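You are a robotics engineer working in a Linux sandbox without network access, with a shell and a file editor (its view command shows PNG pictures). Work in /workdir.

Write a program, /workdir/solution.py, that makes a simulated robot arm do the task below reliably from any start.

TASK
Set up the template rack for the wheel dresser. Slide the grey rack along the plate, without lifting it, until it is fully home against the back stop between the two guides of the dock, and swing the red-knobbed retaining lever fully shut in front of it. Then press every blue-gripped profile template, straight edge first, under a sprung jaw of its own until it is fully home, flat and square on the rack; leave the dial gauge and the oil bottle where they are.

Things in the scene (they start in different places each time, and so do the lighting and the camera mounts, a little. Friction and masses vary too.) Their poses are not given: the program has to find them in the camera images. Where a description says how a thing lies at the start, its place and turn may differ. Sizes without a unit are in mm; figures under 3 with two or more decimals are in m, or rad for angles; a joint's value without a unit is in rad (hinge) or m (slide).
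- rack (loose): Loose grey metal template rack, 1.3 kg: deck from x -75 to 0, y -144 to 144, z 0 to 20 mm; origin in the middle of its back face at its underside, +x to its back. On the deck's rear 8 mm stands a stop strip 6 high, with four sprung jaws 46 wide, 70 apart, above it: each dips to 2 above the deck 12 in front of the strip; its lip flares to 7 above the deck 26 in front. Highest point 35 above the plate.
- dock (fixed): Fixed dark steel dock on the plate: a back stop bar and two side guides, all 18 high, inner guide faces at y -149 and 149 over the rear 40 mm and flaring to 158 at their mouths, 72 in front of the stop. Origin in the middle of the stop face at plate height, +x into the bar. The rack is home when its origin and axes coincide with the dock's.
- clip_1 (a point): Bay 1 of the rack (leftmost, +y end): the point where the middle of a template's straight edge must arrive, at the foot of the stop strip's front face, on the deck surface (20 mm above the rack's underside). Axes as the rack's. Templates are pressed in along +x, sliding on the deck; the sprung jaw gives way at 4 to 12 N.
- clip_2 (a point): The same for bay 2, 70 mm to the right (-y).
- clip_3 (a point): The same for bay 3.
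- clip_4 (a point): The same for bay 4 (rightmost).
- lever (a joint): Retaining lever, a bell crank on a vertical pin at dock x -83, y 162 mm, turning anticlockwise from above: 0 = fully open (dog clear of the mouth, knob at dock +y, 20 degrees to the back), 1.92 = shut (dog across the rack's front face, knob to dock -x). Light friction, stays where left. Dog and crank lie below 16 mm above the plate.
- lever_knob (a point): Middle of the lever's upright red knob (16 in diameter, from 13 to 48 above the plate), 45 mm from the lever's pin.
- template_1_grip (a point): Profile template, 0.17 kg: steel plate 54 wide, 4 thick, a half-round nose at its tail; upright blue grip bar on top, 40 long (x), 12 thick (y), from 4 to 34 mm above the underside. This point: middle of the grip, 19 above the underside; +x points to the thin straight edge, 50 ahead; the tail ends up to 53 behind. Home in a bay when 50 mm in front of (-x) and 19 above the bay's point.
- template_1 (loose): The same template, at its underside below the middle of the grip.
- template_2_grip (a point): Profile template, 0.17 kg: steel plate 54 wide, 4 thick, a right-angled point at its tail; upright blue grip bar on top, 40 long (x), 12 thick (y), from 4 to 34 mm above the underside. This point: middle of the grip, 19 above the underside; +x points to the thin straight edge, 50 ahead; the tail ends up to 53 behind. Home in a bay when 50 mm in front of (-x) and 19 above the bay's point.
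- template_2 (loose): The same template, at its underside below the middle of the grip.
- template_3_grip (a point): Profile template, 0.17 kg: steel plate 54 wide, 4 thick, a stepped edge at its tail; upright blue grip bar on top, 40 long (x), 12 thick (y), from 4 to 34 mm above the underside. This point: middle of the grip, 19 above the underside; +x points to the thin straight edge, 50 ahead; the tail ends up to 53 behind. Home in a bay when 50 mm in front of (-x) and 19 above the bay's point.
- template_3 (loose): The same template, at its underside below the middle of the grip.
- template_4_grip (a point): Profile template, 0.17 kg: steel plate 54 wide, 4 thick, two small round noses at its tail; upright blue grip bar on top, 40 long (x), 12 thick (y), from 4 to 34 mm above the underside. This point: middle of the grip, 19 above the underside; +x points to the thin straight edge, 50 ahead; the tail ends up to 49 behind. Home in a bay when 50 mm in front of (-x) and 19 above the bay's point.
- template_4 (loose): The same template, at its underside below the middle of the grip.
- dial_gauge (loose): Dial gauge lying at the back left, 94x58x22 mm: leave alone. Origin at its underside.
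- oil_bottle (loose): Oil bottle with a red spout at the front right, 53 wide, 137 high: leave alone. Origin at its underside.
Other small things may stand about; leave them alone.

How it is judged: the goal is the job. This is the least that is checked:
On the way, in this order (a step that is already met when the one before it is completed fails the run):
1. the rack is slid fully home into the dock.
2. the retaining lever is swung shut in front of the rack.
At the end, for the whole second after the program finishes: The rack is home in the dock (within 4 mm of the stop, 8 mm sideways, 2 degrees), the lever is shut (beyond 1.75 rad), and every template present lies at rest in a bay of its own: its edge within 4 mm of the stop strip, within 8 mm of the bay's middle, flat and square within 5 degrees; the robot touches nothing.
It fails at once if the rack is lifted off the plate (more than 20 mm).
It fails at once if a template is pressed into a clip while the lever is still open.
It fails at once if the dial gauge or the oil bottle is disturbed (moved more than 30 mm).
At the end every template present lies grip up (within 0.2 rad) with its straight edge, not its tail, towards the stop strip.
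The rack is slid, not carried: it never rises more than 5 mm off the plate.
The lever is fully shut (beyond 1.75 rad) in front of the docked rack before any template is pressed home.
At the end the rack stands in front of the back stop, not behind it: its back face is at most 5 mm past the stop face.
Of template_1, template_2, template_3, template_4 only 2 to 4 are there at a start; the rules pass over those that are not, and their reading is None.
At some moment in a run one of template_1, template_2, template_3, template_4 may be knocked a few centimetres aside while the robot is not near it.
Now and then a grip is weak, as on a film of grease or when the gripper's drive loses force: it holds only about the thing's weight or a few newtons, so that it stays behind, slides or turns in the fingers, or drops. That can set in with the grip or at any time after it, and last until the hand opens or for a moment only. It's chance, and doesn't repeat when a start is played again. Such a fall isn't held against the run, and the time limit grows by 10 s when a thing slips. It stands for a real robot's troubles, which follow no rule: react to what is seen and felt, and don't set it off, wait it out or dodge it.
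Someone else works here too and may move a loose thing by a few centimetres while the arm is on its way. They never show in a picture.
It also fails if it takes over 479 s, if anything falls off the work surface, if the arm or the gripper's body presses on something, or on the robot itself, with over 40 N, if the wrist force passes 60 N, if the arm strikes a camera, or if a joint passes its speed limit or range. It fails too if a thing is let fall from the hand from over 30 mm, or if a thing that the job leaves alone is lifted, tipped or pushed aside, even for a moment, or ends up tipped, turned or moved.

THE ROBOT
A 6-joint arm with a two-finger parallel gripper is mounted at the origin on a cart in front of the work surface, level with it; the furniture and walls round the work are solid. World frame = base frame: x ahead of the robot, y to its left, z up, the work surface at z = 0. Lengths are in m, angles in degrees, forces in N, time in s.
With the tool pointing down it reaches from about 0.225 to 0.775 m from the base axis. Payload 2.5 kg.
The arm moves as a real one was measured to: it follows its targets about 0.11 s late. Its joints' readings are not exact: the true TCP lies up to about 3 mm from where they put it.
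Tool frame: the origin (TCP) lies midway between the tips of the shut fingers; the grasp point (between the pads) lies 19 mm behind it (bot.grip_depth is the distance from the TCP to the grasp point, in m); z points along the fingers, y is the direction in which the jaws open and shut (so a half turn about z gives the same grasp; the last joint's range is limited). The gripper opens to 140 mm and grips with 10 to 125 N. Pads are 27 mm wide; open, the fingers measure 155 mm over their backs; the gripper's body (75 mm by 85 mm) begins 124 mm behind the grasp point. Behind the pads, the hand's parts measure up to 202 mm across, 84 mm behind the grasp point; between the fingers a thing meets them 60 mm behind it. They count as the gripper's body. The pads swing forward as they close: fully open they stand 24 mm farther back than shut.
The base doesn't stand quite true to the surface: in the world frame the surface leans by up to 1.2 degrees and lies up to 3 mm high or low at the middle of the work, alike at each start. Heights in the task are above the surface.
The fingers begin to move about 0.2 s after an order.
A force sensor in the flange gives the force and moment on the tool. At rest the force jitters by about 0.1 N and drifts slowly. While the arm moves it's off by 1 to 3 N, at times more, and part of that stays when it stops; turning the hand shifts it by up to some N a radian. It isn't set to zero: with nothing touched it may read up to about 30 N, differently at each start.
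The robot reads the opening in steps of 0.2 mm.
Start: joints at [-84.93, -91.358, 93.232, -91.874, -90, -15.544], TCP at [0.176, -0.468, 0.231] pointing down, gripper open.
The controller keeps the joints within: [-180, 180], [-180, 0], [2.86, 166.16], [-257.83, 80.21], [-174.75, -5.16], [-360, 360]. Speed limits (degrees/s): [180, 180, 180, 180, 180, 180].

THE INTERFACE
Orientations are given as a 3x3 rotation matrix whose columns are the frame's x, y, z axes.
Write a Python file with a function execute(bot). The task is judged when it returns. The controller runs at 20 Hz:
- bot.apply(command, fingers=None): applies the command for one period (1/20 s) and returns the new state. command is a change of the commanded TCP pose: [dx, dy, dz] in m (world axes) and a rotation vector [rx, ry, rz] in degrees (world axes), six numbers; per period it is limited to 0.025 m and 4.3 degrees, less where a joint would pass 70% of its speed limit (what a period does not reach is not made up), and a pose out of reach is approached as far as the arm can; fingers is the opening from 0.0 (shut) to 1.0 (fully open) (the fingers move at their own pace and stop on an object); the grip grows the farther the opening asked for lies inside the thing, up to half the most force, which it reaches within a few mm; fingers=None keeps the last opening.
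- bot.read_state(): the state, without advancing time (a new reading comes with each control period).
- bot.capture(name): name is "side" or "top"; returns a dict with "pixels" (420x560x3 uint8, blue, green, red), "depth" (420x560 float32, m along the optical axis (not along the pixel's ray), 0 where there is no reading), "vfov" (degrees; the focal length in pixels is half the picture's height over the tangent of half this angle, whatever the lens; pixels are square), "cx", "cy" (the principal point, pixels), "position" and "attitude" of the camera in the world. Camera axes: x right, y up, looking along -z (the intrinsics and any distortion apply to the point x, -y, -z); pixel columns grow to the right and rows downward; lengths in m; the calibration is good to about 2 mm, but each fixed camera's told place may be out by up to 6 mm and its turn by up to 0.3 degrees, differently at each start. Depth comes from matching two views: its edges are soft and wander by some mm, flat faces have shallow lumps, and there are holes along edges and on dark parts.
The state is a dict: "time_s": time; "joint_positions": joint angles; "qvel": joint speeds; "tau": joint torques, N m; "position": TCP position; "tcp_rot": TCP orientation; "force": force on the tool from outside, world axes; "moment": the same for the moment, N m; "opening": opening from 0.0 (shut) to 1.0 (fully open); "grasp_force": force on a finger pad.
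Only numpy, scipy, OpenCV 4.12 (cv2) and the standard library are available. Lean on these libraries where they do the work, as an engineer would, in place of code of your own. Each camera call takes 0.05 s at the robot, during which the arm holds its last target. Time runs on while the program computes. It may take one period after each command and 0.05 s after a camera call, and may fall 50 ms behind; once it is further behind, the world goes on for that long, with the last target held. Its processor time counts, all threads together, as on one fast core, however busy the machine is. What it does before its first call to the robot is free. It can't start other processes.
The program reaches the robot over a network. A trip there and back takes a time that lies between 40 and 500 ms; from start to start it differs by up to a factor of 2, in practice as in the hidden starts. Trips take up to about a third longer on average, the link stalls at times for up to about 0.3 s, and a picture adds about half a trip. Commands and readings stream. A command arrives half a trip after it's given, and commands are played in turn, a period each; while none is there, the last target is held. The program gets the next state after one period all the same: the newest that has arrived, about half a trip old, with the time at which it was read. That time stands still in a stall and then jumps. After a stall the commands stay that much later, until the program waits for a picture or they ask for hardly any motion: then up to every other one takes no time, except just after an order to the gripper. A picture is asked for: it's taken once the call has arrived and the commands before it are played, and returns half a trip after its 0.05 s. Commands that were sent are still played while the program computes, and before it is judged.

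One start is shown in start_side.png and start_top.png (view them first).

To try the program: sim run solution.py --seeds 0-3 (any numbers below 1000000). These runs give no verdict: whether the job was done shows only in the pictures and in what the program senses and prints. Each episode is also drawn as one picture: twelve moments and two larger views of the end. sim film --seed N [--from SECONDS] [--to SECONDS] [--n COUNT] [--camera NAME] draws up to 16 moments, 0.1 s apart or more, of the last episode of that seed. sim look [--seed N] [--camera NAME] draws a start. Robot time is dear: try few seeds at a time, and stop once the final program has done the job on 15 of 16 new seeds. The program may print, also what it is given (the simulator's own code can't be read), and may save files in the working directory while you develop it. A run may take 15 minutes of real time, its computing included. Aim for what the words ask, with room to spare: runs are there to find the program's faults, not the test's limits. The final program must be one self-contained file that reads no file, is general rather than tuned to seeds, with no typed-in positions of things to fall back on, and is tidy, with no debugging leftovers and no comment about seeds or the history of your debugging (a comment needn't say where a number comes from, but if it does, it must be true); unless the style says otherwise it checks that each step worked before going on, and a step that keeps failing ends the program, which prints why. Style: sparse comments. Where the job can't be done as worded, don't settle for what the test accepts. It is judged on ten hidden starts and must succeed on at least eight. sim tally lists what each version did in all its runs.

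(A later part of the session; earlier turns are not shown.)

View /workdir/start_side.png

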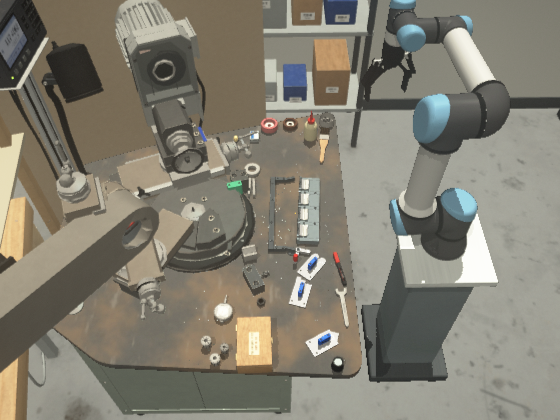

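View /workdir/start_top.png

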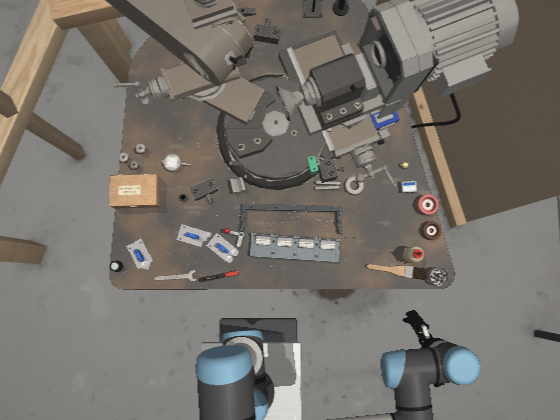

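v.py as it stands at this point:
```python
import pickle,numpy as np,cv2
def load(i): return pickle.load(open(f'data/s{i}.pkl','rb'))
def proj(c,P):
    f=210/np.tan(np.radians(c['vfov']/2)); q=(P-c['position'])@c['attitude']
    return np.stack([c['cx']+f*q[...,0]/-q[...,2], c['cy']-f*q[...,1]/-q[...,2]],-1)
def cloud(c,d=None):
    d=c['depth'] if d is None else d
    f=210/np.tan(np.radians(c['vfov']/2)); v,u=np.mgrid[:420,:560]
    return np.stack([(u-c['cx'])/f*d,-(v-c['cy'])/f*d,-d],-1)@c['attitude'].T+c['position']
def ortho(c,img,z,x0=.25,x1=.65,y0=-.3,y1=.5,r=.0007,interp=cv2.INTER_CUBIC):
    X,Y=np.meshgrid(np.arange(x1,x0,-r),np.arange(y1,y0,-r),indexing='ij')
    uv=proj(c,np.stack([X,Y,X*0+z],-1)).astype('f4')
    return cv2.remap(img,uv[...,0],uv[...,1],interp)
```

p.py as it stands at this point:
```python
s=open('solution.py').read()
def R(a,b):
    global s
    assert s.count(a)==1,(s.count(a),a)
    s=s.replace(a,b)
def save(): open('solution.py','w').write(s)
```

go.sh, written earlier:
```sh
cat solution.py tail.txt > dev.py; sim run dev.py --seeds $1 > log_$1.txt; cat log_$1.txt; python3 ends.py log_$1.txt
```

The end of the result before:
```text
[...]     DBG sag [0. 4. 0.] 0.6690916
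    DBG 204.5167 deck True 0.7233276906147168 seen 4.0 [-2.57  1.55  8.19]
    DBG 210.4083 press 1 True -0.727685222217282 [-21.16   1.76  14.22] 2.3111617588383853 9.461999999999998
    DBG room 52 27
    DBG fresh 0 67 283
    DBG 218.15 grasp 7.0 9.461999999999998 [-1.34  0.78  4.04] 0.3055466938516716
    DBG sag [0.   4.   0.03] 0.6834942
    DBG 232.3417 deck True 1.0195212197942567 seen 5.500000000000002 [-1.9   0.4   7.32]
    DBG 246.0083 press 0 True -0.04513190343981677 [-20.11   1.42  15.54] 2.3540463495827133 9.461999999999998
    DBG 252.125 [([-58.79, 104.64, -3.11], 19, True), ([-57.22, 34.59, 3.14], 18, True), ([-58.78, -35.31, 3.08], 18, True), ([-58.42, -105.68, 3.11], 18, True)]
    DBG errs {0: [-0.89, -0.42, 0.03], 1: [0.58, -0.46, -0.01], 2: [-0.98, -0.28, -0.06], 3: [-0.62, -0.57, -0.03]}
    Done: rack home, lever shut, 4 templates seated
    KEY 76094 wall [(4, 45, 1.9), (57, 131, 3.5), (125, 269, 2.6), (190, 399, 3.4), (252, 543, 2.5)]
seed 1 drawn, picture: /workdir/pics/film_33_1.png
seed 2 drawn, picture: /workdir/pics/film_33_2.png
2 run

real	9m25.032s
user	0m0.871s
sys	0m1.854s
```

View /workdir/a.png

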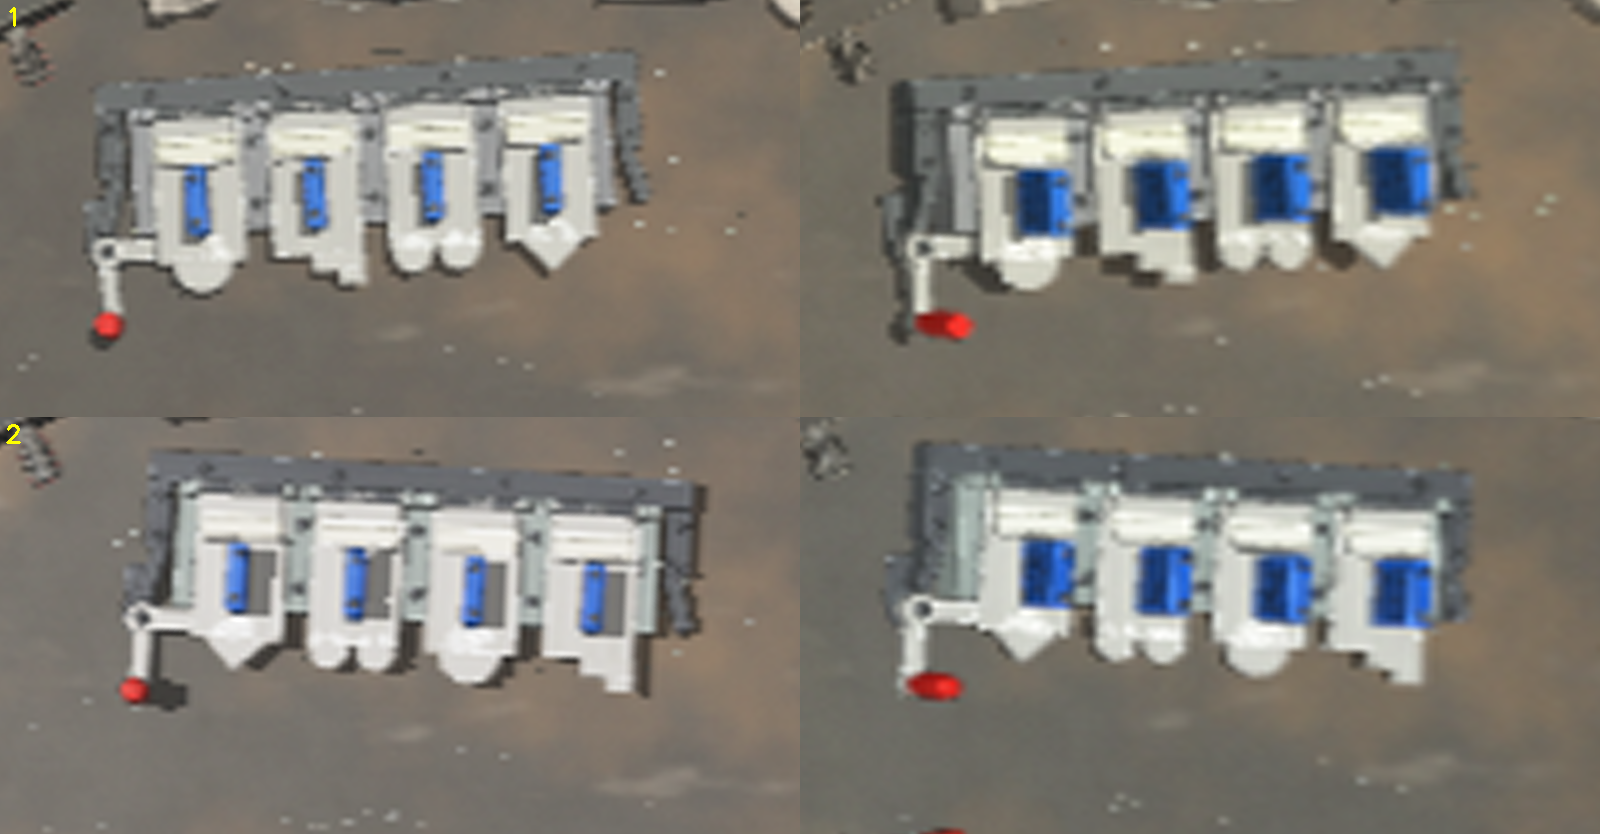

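```bash
cd /workdir; python3 - <<'E'
import pickle,numpy as np,cv2
from v import *
np.set_printoptions(precision=1,suppress=True,linewidth=200)
C,S=pickle.load(open(f'data/r76094.pkl','rb'));S=np.array(S)*[1,1e3,1e3,1e3,1,1,1,140,1]
print(S[(S[:,0]>165.9)&(S[:,0]<175)][::3])
print(S[(S[:,0]>133)&(S[:,0]<140)][::3,8])
ims=[ortho(c,c['pixels'],.06,.35,.6,-.3,.1,.0006) for n,t,c in C if n=='side' and any(a<t<a+9 for a in(133,166,193,218))]
cv2.imwrite('b.png',np.vstack([np.hstack(ims[:2]),np.hstack(ims[2:4])]))
E
```

View /workdir/b.png

```text
[[ 165.9  544.1 -456.8   14.2   -1.1   -0.3  -10.7    9.6   61.7]
 [ 166.1  544.1 -456.8   14.2   -0.9   -0.4  -10.6    9.6   61.7]
 [ 166.2  544.2 -456.8   14.2   -1.1   -0.4  -10.5    9.6   61.7]
 [ 166.4  544.1 -456.8   14.2   -1.3   -0.4  -10.7    9.6   61.7]
 [ 166.5  544.1 -456.8   14.2   -1.4   -0.4  -10.9    9.6   61.7]
 [ 166.7  543.9 -456.5   14.8   -0.4   -0.7  -15.2    9.6   61.3]
 [ 166.9  543.8 -456.4   18.8   -0.8   -0.5  -17.     9.6   61.3]
 [ 167.   543.8 -456.3   28.4   -0.8   -1.2  -15.9    9.6   61.3]
 [ 167.1  543.9 -456.4   48.3   -0.6   -1.1  -15.5    9.6   61.3]
 [ 167.3  544.  -456.4   68.2   -0.5   -1.1  -14.3    9.6   61.3]
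 [ 167.5  543.9 -454.8   72.5   -0.5   -2.2  -15.     9.6   61.3]
 [ 167.6  543.8 -443.6   72.5   -0.5   -1.8  -15.     9.6   61.3]
 [ 167.8  543.9 -425.5   72.5   -0.5   -0.7  -15.7    9.6   61.3]
 [ 167.9  544.  -412.5   72.5   -0.1    0.   -15.6    9.6   61.3]
 [ 168.   543.6 -406.1   72.4   -0.2   -1.9  -14.5    9.6   61.3]
 [ 168.2  536.4 -390.3   72.2   -0.4   -2.   -14.4    9.6   61.3]
 [ 168.3  527.3 -370.7   72.1   -0.7   -1.7  -14.5    9.6   61.3]
 [ 168.5  516.3 -347.    72.     0.5   -0.9  -15.     9.6   61.3]
 [ 168.7  493.3 -297.5   71.8   -0.    -0.1  -15.5    9.6   61.3]
 [ 170.   443.2 -190.9   70.7   -0.5   -0.7  -15.2    8.8   67.6]
 [ 170.1  443.2 -190.9   70.7   -0.4   -0.7  -15.1    8.8   67.6]
 [ 170.3  443.2 -190.9   70.7   -0.4   -1.   -15.1    8.8   67.6]
 [ 170.4  443.2 -190.9   70.7   -0.7   -0.8  -15.2    8.8   67.6]
 [ 170.6  443.3 -190.9   70.7   -1.2   -1.   -15.3    8.8   67.6]
 [ 170.7  444.9 -191.    70.3   -1.7   -0.4  -15.7    8.8   67.6]
 [ 170.8  456.1 -191.8   67.6   -1.4   -1.6  -15.5    8.8   67.6]
 [ 171.1  485.4 -193.5   60.1   -0.4   -0.8  -16.1    8.8   67.6]
 [ 171.2  493.2 -193.9   57.7    0.1   -0.6  -14.8    8.8   67.6]
 [ 171.3  494.1 -194.    53.1   -1.    -0.7  -13.9    8.8   67.6]
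 [ 171.5  494.1 -194.1   42.    -0.5   -0.3  -15.9    8.8   67.6]
 [ 171.6  494.8 -194.6   38.1   -7.7    2.1   11.     8.8   70.5]
 [ 171.7  495.4 -195.    37.9   -7.7    2.5   12.6    8.8   70.7]
 [ 171.9  495.4 -195.    37.9   -7.8    2.9   12.7    8.8   70.7]
 [ 172.1  495.4 -195.    37.9   -7.6    2.3   12.8    8.8   70.7]
 [ 172.2  495.4 -195.    37.8   -7.6    2.6   12.5    8.8   70.7]
 [ 172.4  495.4 -195.    37.9   -7.9    2.9   12.7    8.8   70.7]
 [ 172.6  495.4 -195.    37.8   -7.4    2.4   12.6    8.8   70.7]
 [ 172.7  495.4 -195.    37.9   -7.8    2.3   12.8    8.8   70.7]
 [ 172.9  495.4 -195.    37.9   -7.9    2.7   12.4    8.8   70.7]
 [ 173.   495.4 -195.    37.9   -7.8    2.4   12.6    8.8   70.7]
 [ 173.2  495.4 -195.    37.8   -8.1    2.8   12.6    8.8   70.7]
 [ 173.3  495.4 -195.    37.9   -7.6    2.5   12.7    8.8   70.7]
 [ 173.5  495.4 -195.    37.9   -7.7    2.9   12.7    8.8   70.7]
 [ 173.6  495.4 -195.    37.8   -8.1    2.8   12.5    8.8   70.7]
 [ 173.7  495.4 -195.    37.9   -7.6    2.5   12.8    8.8   70.7]
 [ 173.9  495.4 -195.    37.8   -7.7    2.7   12.4    8.8   70.7]
 [ 174.1  495.4 -195.    37.9   -7.6    2.8   12.8    8.8   70.7]
 [ 174.2  495.4 -195.    37.9   -5.8    2.1    9.5    8.8   70.4]
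 [ 174.3  495.5 -194.9   38.6    1.9   -0.9   -4.6    8.8   68.8]
 [ 174.5  495.2 -194.6   39.    -1.1   -0.3   -6.6    8.8   68.6]
 [ 174.7  495.6 -194.6   39.    -2.8   -0.2   -5.     8.8   68.8]
 [ 174.8  496.4 -194.6   39.    -2.6    0.1   -5.4    8.8   68.8]
 [ 174.9  496.8 -194.7   39.    -2.7    0.    -4.9    8.8   68.8]]
[61.3 61.3 61.3 61.3 61.3 61.3 61.5 64.8 64.8 64.8 64.8 64.8 64.8 64.8 64.8 64.8 64.8 64.8 64.8 64.8 64.8 64.8 64.8 64.8 64.8 64.8 64.8 64.8 64.8 64.8 64.8 64.8 64.8 64.8 64.8 64.8 64.8 64.8 64.8
 64.8]
```

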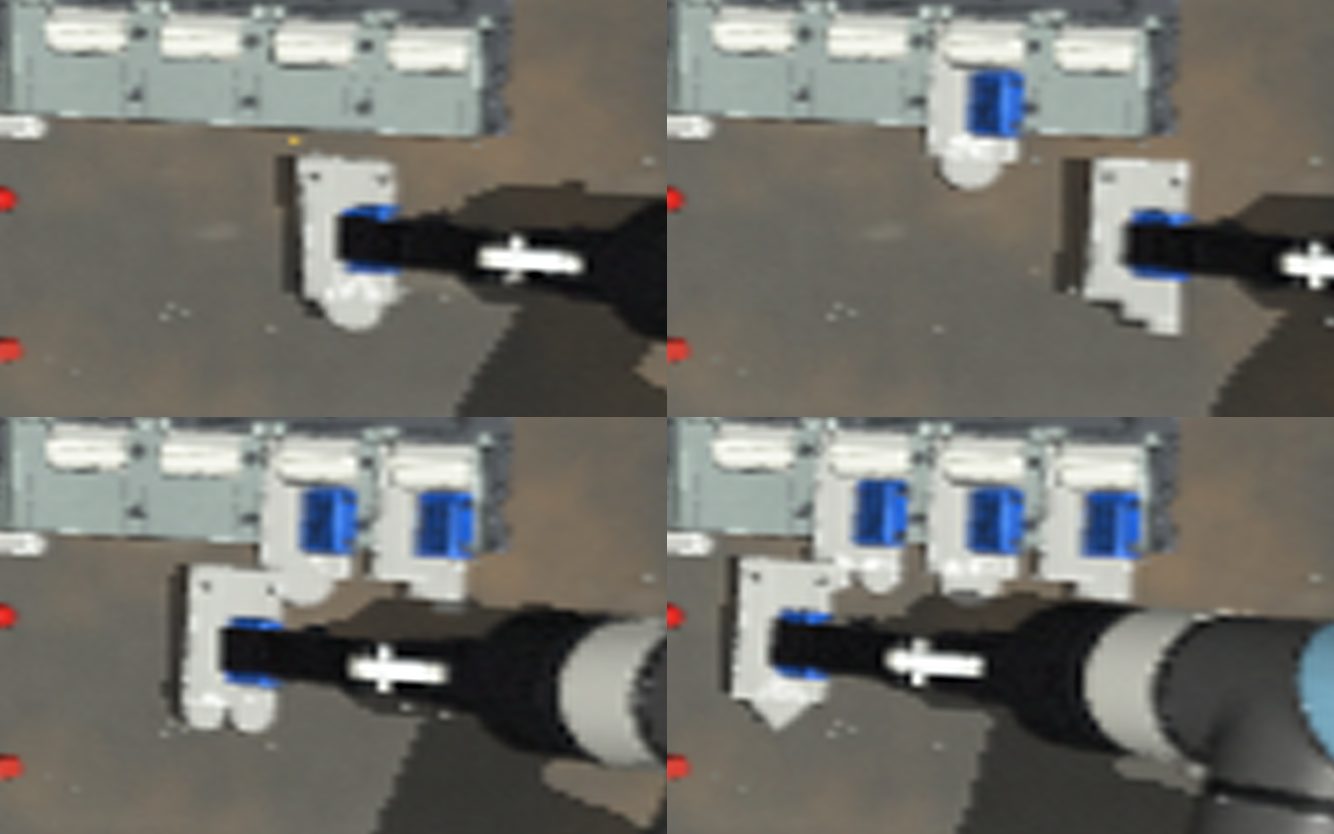

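```bash
cd /workdir; cat > p3.py <<'E'
from p import *
import p
R("Template(np.r_[xy, grip[2]], height, False)","Template(np.r_[xy, grip[2]], height)")
R('''        self.bias, self.yaw = np.zeros(3), 0
''','''        self.bias, self.yaw = np.zeros(3), 0
        self.pad_force, self.slipped = 0, False
''')
R('''None if gap is None else gap / 140)
''','''None if gap is None else gap / 140)
        self.slipped |= abs(self.state["grasp_force"] - self.pad_force) > 1.7
''')
R('''            self.step()
        self.check_grip(width)

    def holds''','''            self.step()
        for _ in range(6):
            self.pad_force = self.state["grasp_force"]
            self.wait(0.15)
            if abs(self.state["grasp_force"] - self.pad_force) < 0.4:
                break
        self.slipped = False
        self.check_grip(width)

    def holds''')
a=p.s.index("        arm.wait(0.2)\n        sag ="); b=p.s.index("    def press(")
p.s=p.s[:a]+'''        arm.settle()
        self.check_load(GRIP_THICK)
        sag = 6
        if arm.slipped:
            sag = find_sag(self.side.look(), template.edges, np.r_[waiting, self.rack[2]], CARRY_Z - HOLD_Z)
            print(f"{arm.time:.0f} s: the template was felt to shift in the fingers")
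            if sag is None or sag > MAX_SAG + 4:
                self.lay_aside(self.rack[2], GRIP_THICK, others, 40)
                raise Retry("the template hung too low in the fingers")
        arm.move(entry, level + 28)
        arm.move(z=level + (max(sag, 4) + 12 if arm.slipped else 8), speed=40)
        arm.arrive()
        landed = (arm.creep(at_height(entry, level + 1.5), 1.9, 5)
                  or arm.creep(at_height(entry, level - 4), 1.1, 5))
        deck = arm.position[2]
        print('DBG', arm.time, 'deck', landed, deck - level, arm.slipped, arm.force, arm.state["grasp_force"] - arm.pad_force)
        self.check_load(GRIP_THICK)
        arm.move(z=deck + 0.5)
        if not landed or not -2.5 < deck - level < MAX_SAG:
            self.lay_aside(self.rack[2], GRIP_THICK, others, 24)
            raise Retry("the template met the deck at the wrong height")
        if abs(deck - level) < 2 and not arm.slipped:
            arm.move(nearly, speed=30)
        self.press(bay, others)

'''+p.s[b:]
R('''    def settle(self):
        """Wait until the free hand has arrived, and zero the force reading."""
        end = self.time + 2.5
        while self.lead(100) > 0.2:
            if self.time > end:
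                raise Retry("the hand did not arrive where it was sent")
            self.step()
''','''    def arrive(self):
        end = self.time + 2.5
        while self.lead(100) > 0.2:
            if self.time > end:
                return False
            self.step()
        return True

    def settle(self):
        """Zero the force reading once the hand has arrived, unless something is holding it back."""
        if not self.arrive():
            if np.linalg.norm(self.force) > 20:
                return
            self.sync()
''')
R('''        arm.move(z=HOLD_Z + 20)
        with suppress(Retry):
            arm.settle()
''','''        arm.move(z=HOLD_Z + hang, speed=60)
        arm.settle()
        self.check_load(width)
''')
R("from contextlib import suppress\n","")
R("def lay_aside(self, yaw, width, others):","def lay_aside(self, yaw, width, others, hang):")
R("else GRIP_THICK, others)","else GRIP_THICK, others, min(template.height, 16) + 12)")
R("            self.lay_aside(self.rack[2], GRIP_THICK, others)\n","            self.lay_aside(self.rack[2], GRIP_THICK, others, 24)\n")
R('''        if (np.abs(moved) > (8, 15, np.radians(4))).any():
            raise Retry("the rack has been moved")
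''','''        if (np.abs(moved) > (8, 14, np.radians(4))).any():
            self.doubt("rack", self.rack)
''')
R('''        if now[0] < x - 7:
            raise Retry("the rack has been moved")
''','''        if now[0] < x - 7:
            self.doubt("rack", place(self.dock, (x, y)))
''')
R('''            raise Retry("the template has been moved")
''','''            self.doubt("template", template.pose)
''')
R('''    def hover(self''','''    def doubt(self, thing, pose):
        """Back off for a clear look, unless such a look has just confirmed this very place."""
        if np.linalg.norm(pose[:2] - self.doubted) > 3:
            self.doubted = pose[:2]
            raise Retry(f"the {thing} seems to have been moved")

    def hover(self''')
R("        self.count = 0\n","        self.count = 0\n        self.doubted = np.zeros(2)\n")
save()
E
python3 p3.py; python3 -m pyflakes solution.py; time bash go.sh 2-5 | grep -v -e room -e slid -e 'DBG \[' -e 'cam dock'
```

View /workdir/a.png

```text
seed 2: ran (267.67 s, 3.55 s of it while the program computed)
  peaks (forces smoothed over 0.04 s; joint_speed as a share of its limit): {'wrist_N': 55.79, 'joint_speed': 0.49}; upsets: ['template_1 was moved 19 mm at 25.3 s', 'template_4 knocked at 51.5 s']
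  printed:
    DBG 47.6667 plate 3.9941141076048856 [[ -13.77  135.03]
     [ -13.77 -133.79]] [[ -23.03  142.87]
     [ -17.98 -141.84]]
    DBG dock [589.11 -94.44  -0.06] offset [-4.48 -2.67]
    DBG 51.8417 rack -88.52295958558237 -13.811691696943962 -7.219817002856059 lever 0.0801372362261441
    DBG moved [0.76 8.21 0.01]
    DBG 62.825 grip 72.37599999999999 [ 1.01 -0.2   2.68] 2.0800758426687502 64.04952103737742
    DBG side rack [-34.25   1.49   0.02]
    DBG 96.4583 pushed True -0.3548122375885612 [-24.38  -0.39  14.51] 2.666644419016537
    DBG 100.7333 rack 0.10537467444482783 -0.17385683775871963 -0.061070267243922165 lever 0.07964326403849142
    DBG 118.7167 lever 2.0232846512577973 [ 5.05  9.92 -2.37] 20.086
    DBG 124.85 rack 0.26369512703171066 -0.32216247026844497 -0.20032859288303753 lever 1.9086476831400612
    DBG 124.85 [([-41.4, 320.07, -0.04], 0, True), ([-24.38, -364.07, -0.02], 0, True), ([-110.41, 439.25, -2.76], 0, True), ([-191.29, 355.35, -0.16], 0, True)]
    DBG errs {}
    DBG fresh 0 79 183
    DBG 133.0833 grasp 7.0 9.628 [3.17 0.13 4.71] 0.6825819166637161
    DBG sag [-2.    2.    0.12] 0.7061336
    137 s: the template was felt to shift in the fingers
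    DBG 146.375 deck True 6.042096461641016 True [-1.45 -0.07  7.6 ] 4.167253342312449
    DBG 160.5917 press 2 True -2.6975494299857843 [-22.11   1.67  17.15] 2.3009701459241647 9.461999999999998
    DBG fresh 0 265 291
    DBG 168.65 grasp 7.0 11.786 [ 0.06 -1.18  2.13] 0.09812079833787701
    170 s, seat the templates: the template slipped out of the fingers
    DBG 173.775 [([-24.46, -364.36, -0.02], 0, True), ([-59.44, -35.45, 3.09], 18, False), ([-110.46, 439.24, -2.76], 0, True), ([-191.29, 355.38, -0.16], 0, True)]
    DBG errs {2: [-1.65, -0.42, -0.06]}
    DBG fresh 0 263 277
    DBG 180.4667 grasp 7.0 9.628 [ 0.31 -0.17  3.88] 0.2854702716935928
    183 s, seat the templates: the template slipped out of the fingers
    DBG 186.675 [([-30.68, -364.98, 0.06], 0, True), ([-59.49, -35.45, 3.09], 18, False), ([-110.43, 439.25, -2.76], 0, True), ([-191.31, 355.38, -0.16], 0, True)]
    DBG errs {2: [-1.69, -0.42, -0.05]}
    DBG fresh 0 263 273
    DBG 193.3083 grasp 7.0 9.628 [-0.02  0.5   4.35] 0.2812231093294404
    DBG 204.2917 deck True -0.7529901752838519 False [-1.62  2.11  7.59] 0.40998101234436035
    DBG 209.6667 press 3 True 0.41465195963299095 [-22.77   4.1   14.32] 2.2685247050942428 9.628
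    DBG fresh 0 210 299
    DBG 218.0 grasp 7.0 9.461999999999998 [-0.61 -0.02  5.1 ] 0.33719329880721993
    DBG 228.0917 deck True 0.7454902323314023 False [-0.74  1.27  9.28] 0.6284987926483154
    DBG 233.8 press 1 True -0.705743450717911 [-20.74   0.98  14.36] 2.3362697546191566 9.461999999999998
    DBG fresh 0 67 284
    DBG 241.7917 grasp 7.0 9.461999999999998 [-0.36  1.17  5.03] 0.326075940202126
    DBG 253.6167 deck True 0.956099359485048 False [-2.31  0.87 10.84] 0.8208167552947998
    DBG 259.6167 press 0 True -0.36089867989999647 [-22.39   1.22  18.27] 2.288302292363736 9.461999999999998
    DBG 265.8167 [([-58.57, 104.68, -3.1], 18, False), ([-57.2, 34.47, 3.13], 18, False), ([-59.31, -35.4, 3.09], 18, False), ([-58.5, -105.12, -3.13], 18, False)]
    DBG errs {0: [-0.77, -0.45, 0.04], 1: [0.59, -0.58, -0.01], 2: [-1.51, -0.37, -0.05], 3: [-0.71, -0.0, 0.02]}
    Done: rack home, lever shut, 4 templates seated
    KEY 76094 wall [(3, 26, 2.8), (51, 100, 4.0), (101, 191, 2.2), (165, 309, 4.2), (187, 424, 2.8), (266, 573, 2.2)]
seed 3: ran (206.95 s, 2.61 s of it while the program computed)
  peaks (forces smoothed over 0.04 s; joint_speed as a share of its limit): {'wrist_N': 33.95, 'joint_speed': 0.53}; upsets: ['template_2 was moved 25 mm at 25.6 s', 'template_4 knocked at 32.2 s']
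  printed:
    DBG 49.9083 plate 3.7359777182707194 [[ -13.55  134.95]
     [ -13.55 -133.6 ]] [[ -21.43  142.9 ]
     [ -19.58 -141.63]]
    DBG dock [ 551.84 -133.82    0.01] offset [2.54 6.31]
    DBG 54.0083 rack -95.576507584432 -27.85712094233957 -5.467792388269126 lever 0.20563549124936253
    DBG moved [-0.37  5.99 -0.01]
    DBG 64.675 grip 72.20999999999998 [0.18 0.16 3.48] 1.9618891450854514 64.41707412013784
    DBG side rack [-36.85  -0.78   0.02]
    DBG 102.1083 pushed True -0.20540857719805672 [-23.02   0.16  12.3 ] 2.7320117453433794
    DBG 106.35 rack 1.0238365580195878 -0.2835294946109974 0.026161100884531874 lever 0.2058107215174445
    DBG 122.7083 lever 2.012449360688061 [ 4.37 11.27  0.13] 20.086
    DBG 128.6833 rack 1.1891293657942974 -0.4633877182687164 -0.15854845434813863 lever 1.9138949674028174
    DBG 128.6833 [([-27.6, 373.54, 0.99], 0, True), ([-80.55, 574.93, -1.92], 0, True)]
    DBG errs {}
    DBG fresh 0 114 130
    137 s, seat the templates: the fingers took no firm hold
    DBG 141.9 [([-27.13, 373.29, 0.99], 0, True), ([-80.49, 574.95, -1.92], 0, True)]
    DBG errs {}
    DBG fresh 0 118 128
    DBG 148.65 grasp 7.0 9.628 [-0.83  1.5   3.  ] 0.2960678650082596
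    DBG 159.8833 deck True -1.0697784871108453 False [-1.76  1.28 10.36] 0.7422530651092529
    DBG 164.7917 press 1 True 0.8507818382517698 [-22.34   0.27  17.36] 2.2839142687012894 9.628
    DBG fresh 0 95 92
    DBG 173.5 grasp 7.0 9.628 [-1.95 -1.63  4.39] 0.2808218156537316
    DBG 186.325 deck True -1.8475909783928586 False [-2.6   1.01 13.4 ] 1.3876926898956299
    DBG 199.3 press 0 True -3.047318580368419 [-23.32  -0.45  18.85] 2.249098559094361 9.628
    DBG 205.1833 [([-58.3, 105.14, -3.14], 21, False), ([-56.88, 35.95, 3.13], 22, False)]
    DBG errs {0: [-0.23, 0.18, 0.0], 1: [1.26, 0.93, -0.01]}
    Done: rack home, lever shut, 2 templates seated
    KEY 28361 wall [(1, 33, 2.4), (8, 53, 2.2), (105, 188, 2.6), (141, 247, 2.2), (205, 348, 3.2)]
seed 4: ran (221.25 s, 2.96 s of it while the program computed)
  peaks (forces smoothed over 0.04 s; joint_speed as a share of its limit): {'wrist_N': 35.76, 'joint_speed': 0.54}
  printed:
    DBG 52.775 plate 4.32681390961646 [[ -13.43  134.97]
     [ -13.43 -133.27]] [[ -17.47  143.02]
     [ -23.49 -141.03]]
    DBG dock [ 572.97 -147.75    0.04] offset [ 7.22 -2.57]
    DBG 57.0333 rack -87.06639319187073 -9.054613658199814 6.379018643192932 lever 0.13562597249957742
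    DBG moved [-0.62  8.22 -0.02]
    DBG 66.7833 grip 72.20999999999998 [ 2.54 -0.49  0.47] 2.0323311005498486 63.665758957358776
    DBG side rack [-32.08  -1.87   0.  ]
    DBG 99.3833 pushed True -0.2230492788346652 [-23.72  -1.37  12.55] 2.636963891442487
    DBG 103.625 rack -0.0241295488960722 -0.9464373278421461 -0.17879300525905975 lever 0.1362269237410212
    DBG 120.4167 lever 1.9786686107660643 [-7.29  8.07  0.01] 20.086
    DBG 126.6833 rack 0.11889100877163682 -1.0368049774135564 -0.289036046338684 lever 1.9094737085942102
    DBG 126.6833 [([-46.23, -257.14, -0.07], 0, True), ([-103.13, 511.04, -2.57], 0, True), ([-107.99, 292.71, 1.57], 0, True)]
    DBG errs {}
    DBG fresh 0 105 129
    DBG 134.95 grasp 7.0 9.461999999999998 [-3.97 -5.75  2.82] 0.2884669387685798
    DBG 144.6417 deck True -0.31979371152564795 False [-1.76  0.59 10.16] 0.6583678722381592
    DBG 149.5 press 3 True 1.399005226340421 [-22.07   1.43  14.98] 2.2869583460344898 9.461999999999998
    DBG fresh 0 71 84
    DBG 158.0333 grasp 7.0 9.461999999999998 [-6.3   2.67  5.13] 0.36713339837228776
    DBG 168.8417 deck True 0.5161987224798068 False [-2.75  0.51  8.2 ] 0.3451073169708252
    DBG 173.9917 press 1 True -0.058722300350396495 [-18.66   0.07  14.47] 2.357835416943301 9.461999999999998
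    DBG fresh 0 47 103
    DBG 182.45 grasp 7.0 11.453999999999999 [-2.49 -2.72  2.68] 0.12987074820216687
    184 s, seat the templates: the template slipped out of the fingers
    DBG 188.6167 [([-58.81, -106.25, 3.13], 19, False), ([-59.02, 33.86, 3.1], 19, False), ([-102.62, 510.16, -2.56], 0, True)]
    DBG errs {3: [-0.89, -1.15, -0.02], 1: [-1.1, -1.12, -0.04]}
    DBG fresh 0 51 106
    DBG 197.075 grasp 7.0 9.461999999999998 [ 4.93 -7.44  5.04] 0.3140292851037934
    DBG 208.8417 deck True 0.4524031726603681 False [-1.92  1.07  9.3 ] 0.666128396987915
    DBG 213.4917 press 0 True 1.4970102458540708 [-23.67  -0.36  19.76] 2.2486027976624374 9.461999999999998
    DBG 219.4167 [([-58.87, -106.25, 3.13], 19, False), ([-59.05, 33.87, 3.1], 19, False), ([-58.39, 103.74, 3.13], 19, False)]
    DBG errs {3: [-0.95, -1.15, -0.01], 1: [-1.13, -1.11, -0.04], 0: [-0.47, -1.28, -0.01]}
    Done: rack home, lever shut, 3 templates seated
    KEY 33788 wall [(3, 39, 2.7), (56, 115, 2.9), (104, 187, 2.7), (179, 299, 2.3), (219, 404, 2.9)]
seed 5: ran (195.52 s, 2.77 s of it while the program computed)
  peaks (forces smoothed over 0.04 s; joint_speed as a share of its limit): {'wrist_N': 31.06, 'joint_speed': 0.49}; upsets: ['template_4 knocked at 54.2 s']
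  printed:
    DBG 45.5 plate 4.104286227886418 [[ -13.56  134.73]
     [ -13.56 -133.82]] [[ -23.34  142.55]
     [ -17.7  -141.88]]
    DBG dock [598.63 -97.04  -0.04] offset [ 1.18 -0.56]
    DBG 49.4917 rack -93.18250862691559 -10.075834699883478 -0.0735903115619639 lever 0.07470865499008461
    DBG moved [-0.1   6.   -0.01]
    DBG 59.25 grip 72.20999999999998 [ 2.91 -0.36  0.69] 2.165531043523809 63.80881263910396
    DBG side rack [-35.75   2.71   0.04]
    DBG 90.8333 pushed True -0.2576332185252994 [-23.04   0.17  13.48] 2.716307114300937
    DBG 94.9083 rack -0.13232019584235807 -0.7465690727904535 0.024176968048937635 lever 0.0660820981417638
    DBG 110.9333 lever 1.9817320862894778 [ 6.5   9.03 -0.21] 20.086
    DBG 116.8 rack 0.011740404794932458 -0.9147608604539279 -0.15638892695506232 lever 1.9089219391994643
    DBG 116.8 [([-35.84, -331.85, 1.29], 0, True), ([-63.29, 234.9, -2.84], 0, True), ([-158.83, 471.77, 0.53], 0, True)]
    DBG errs {}
    DBG fresh 0 84 176
    DBG 124.625 grasp 7.0 9.461999999999998 [-3.61  3.2   3.02] 0.3160390663228303
    DBG 136.4333 deck True 0.5132979656618417 False [-1.6  -0.09  8.29] 0.8859729766845703
    DBG 141.5583 press 1 True -0.3619612323326251 [-22.01   0.97  16.09] 2.2976258924534134 9.461999999999998
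    DBG fresh 0 125 131
    DBG 150.0667 grasp 7.0 9.461999999999998 [-5.86 -3.77  4.24] 0.2889589556337899
    DBG 160.525 deck True -0.3608512406119715 False [-2.51  1.78 11.57] 0.8030605316162109
    DBG 164.925 press 3 True 1.4273185939678896 [-21.28   3.16  14.65] 2.326086928461938 9.461999999999998
    DBG fresh 0 78 139
    DBG 173.475 grasp 7.0 9.461999999999998 [-0.58 -1.64  5.64] 0.31667009079661873
    DBG 183.3167 deck True 0.5045520714668115 False [-2.17 -0.07  8.11] 0.4920923709869385
    DBG 188.6 press 0 True -1.0138715902035358 [-21.58  -0.05  15.05] 2.303071127785049 9.461999999999998
    DBG 193.775 [([-57.96, 104.94, 3.12], 20, False), ([-58.8, 35.47, -3.14], 20, False), ([-58.35, -106.11, 3.14], 17, False)]
    DBG errs {0: [0.04, -0.06, -0.02], 1: [-0.8, 0.47, 0.0], 3: [-0.68, -0.91, -0.0]}
    Done: rack home, lever shut, 3 templates seated
    KEY 79362 wall [(4, 46, 3.1), (54, 118, 2.6), (117, 215, 2.1), (194, 335, 3.2)]
seed 2 drawn, picture: /workdir/pics/film_37_2.png
seed 3 drawn, picture: /workdir/pics/film_37_3.png
seed 4 drawn, picture: /workdir/pics/film_37_4.png
seed 5 drawn, picture: /workdir/pics/film_37_5.png
4 run

real	10m20.105s
user	0m0.935s
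sys	0m4.043s
```

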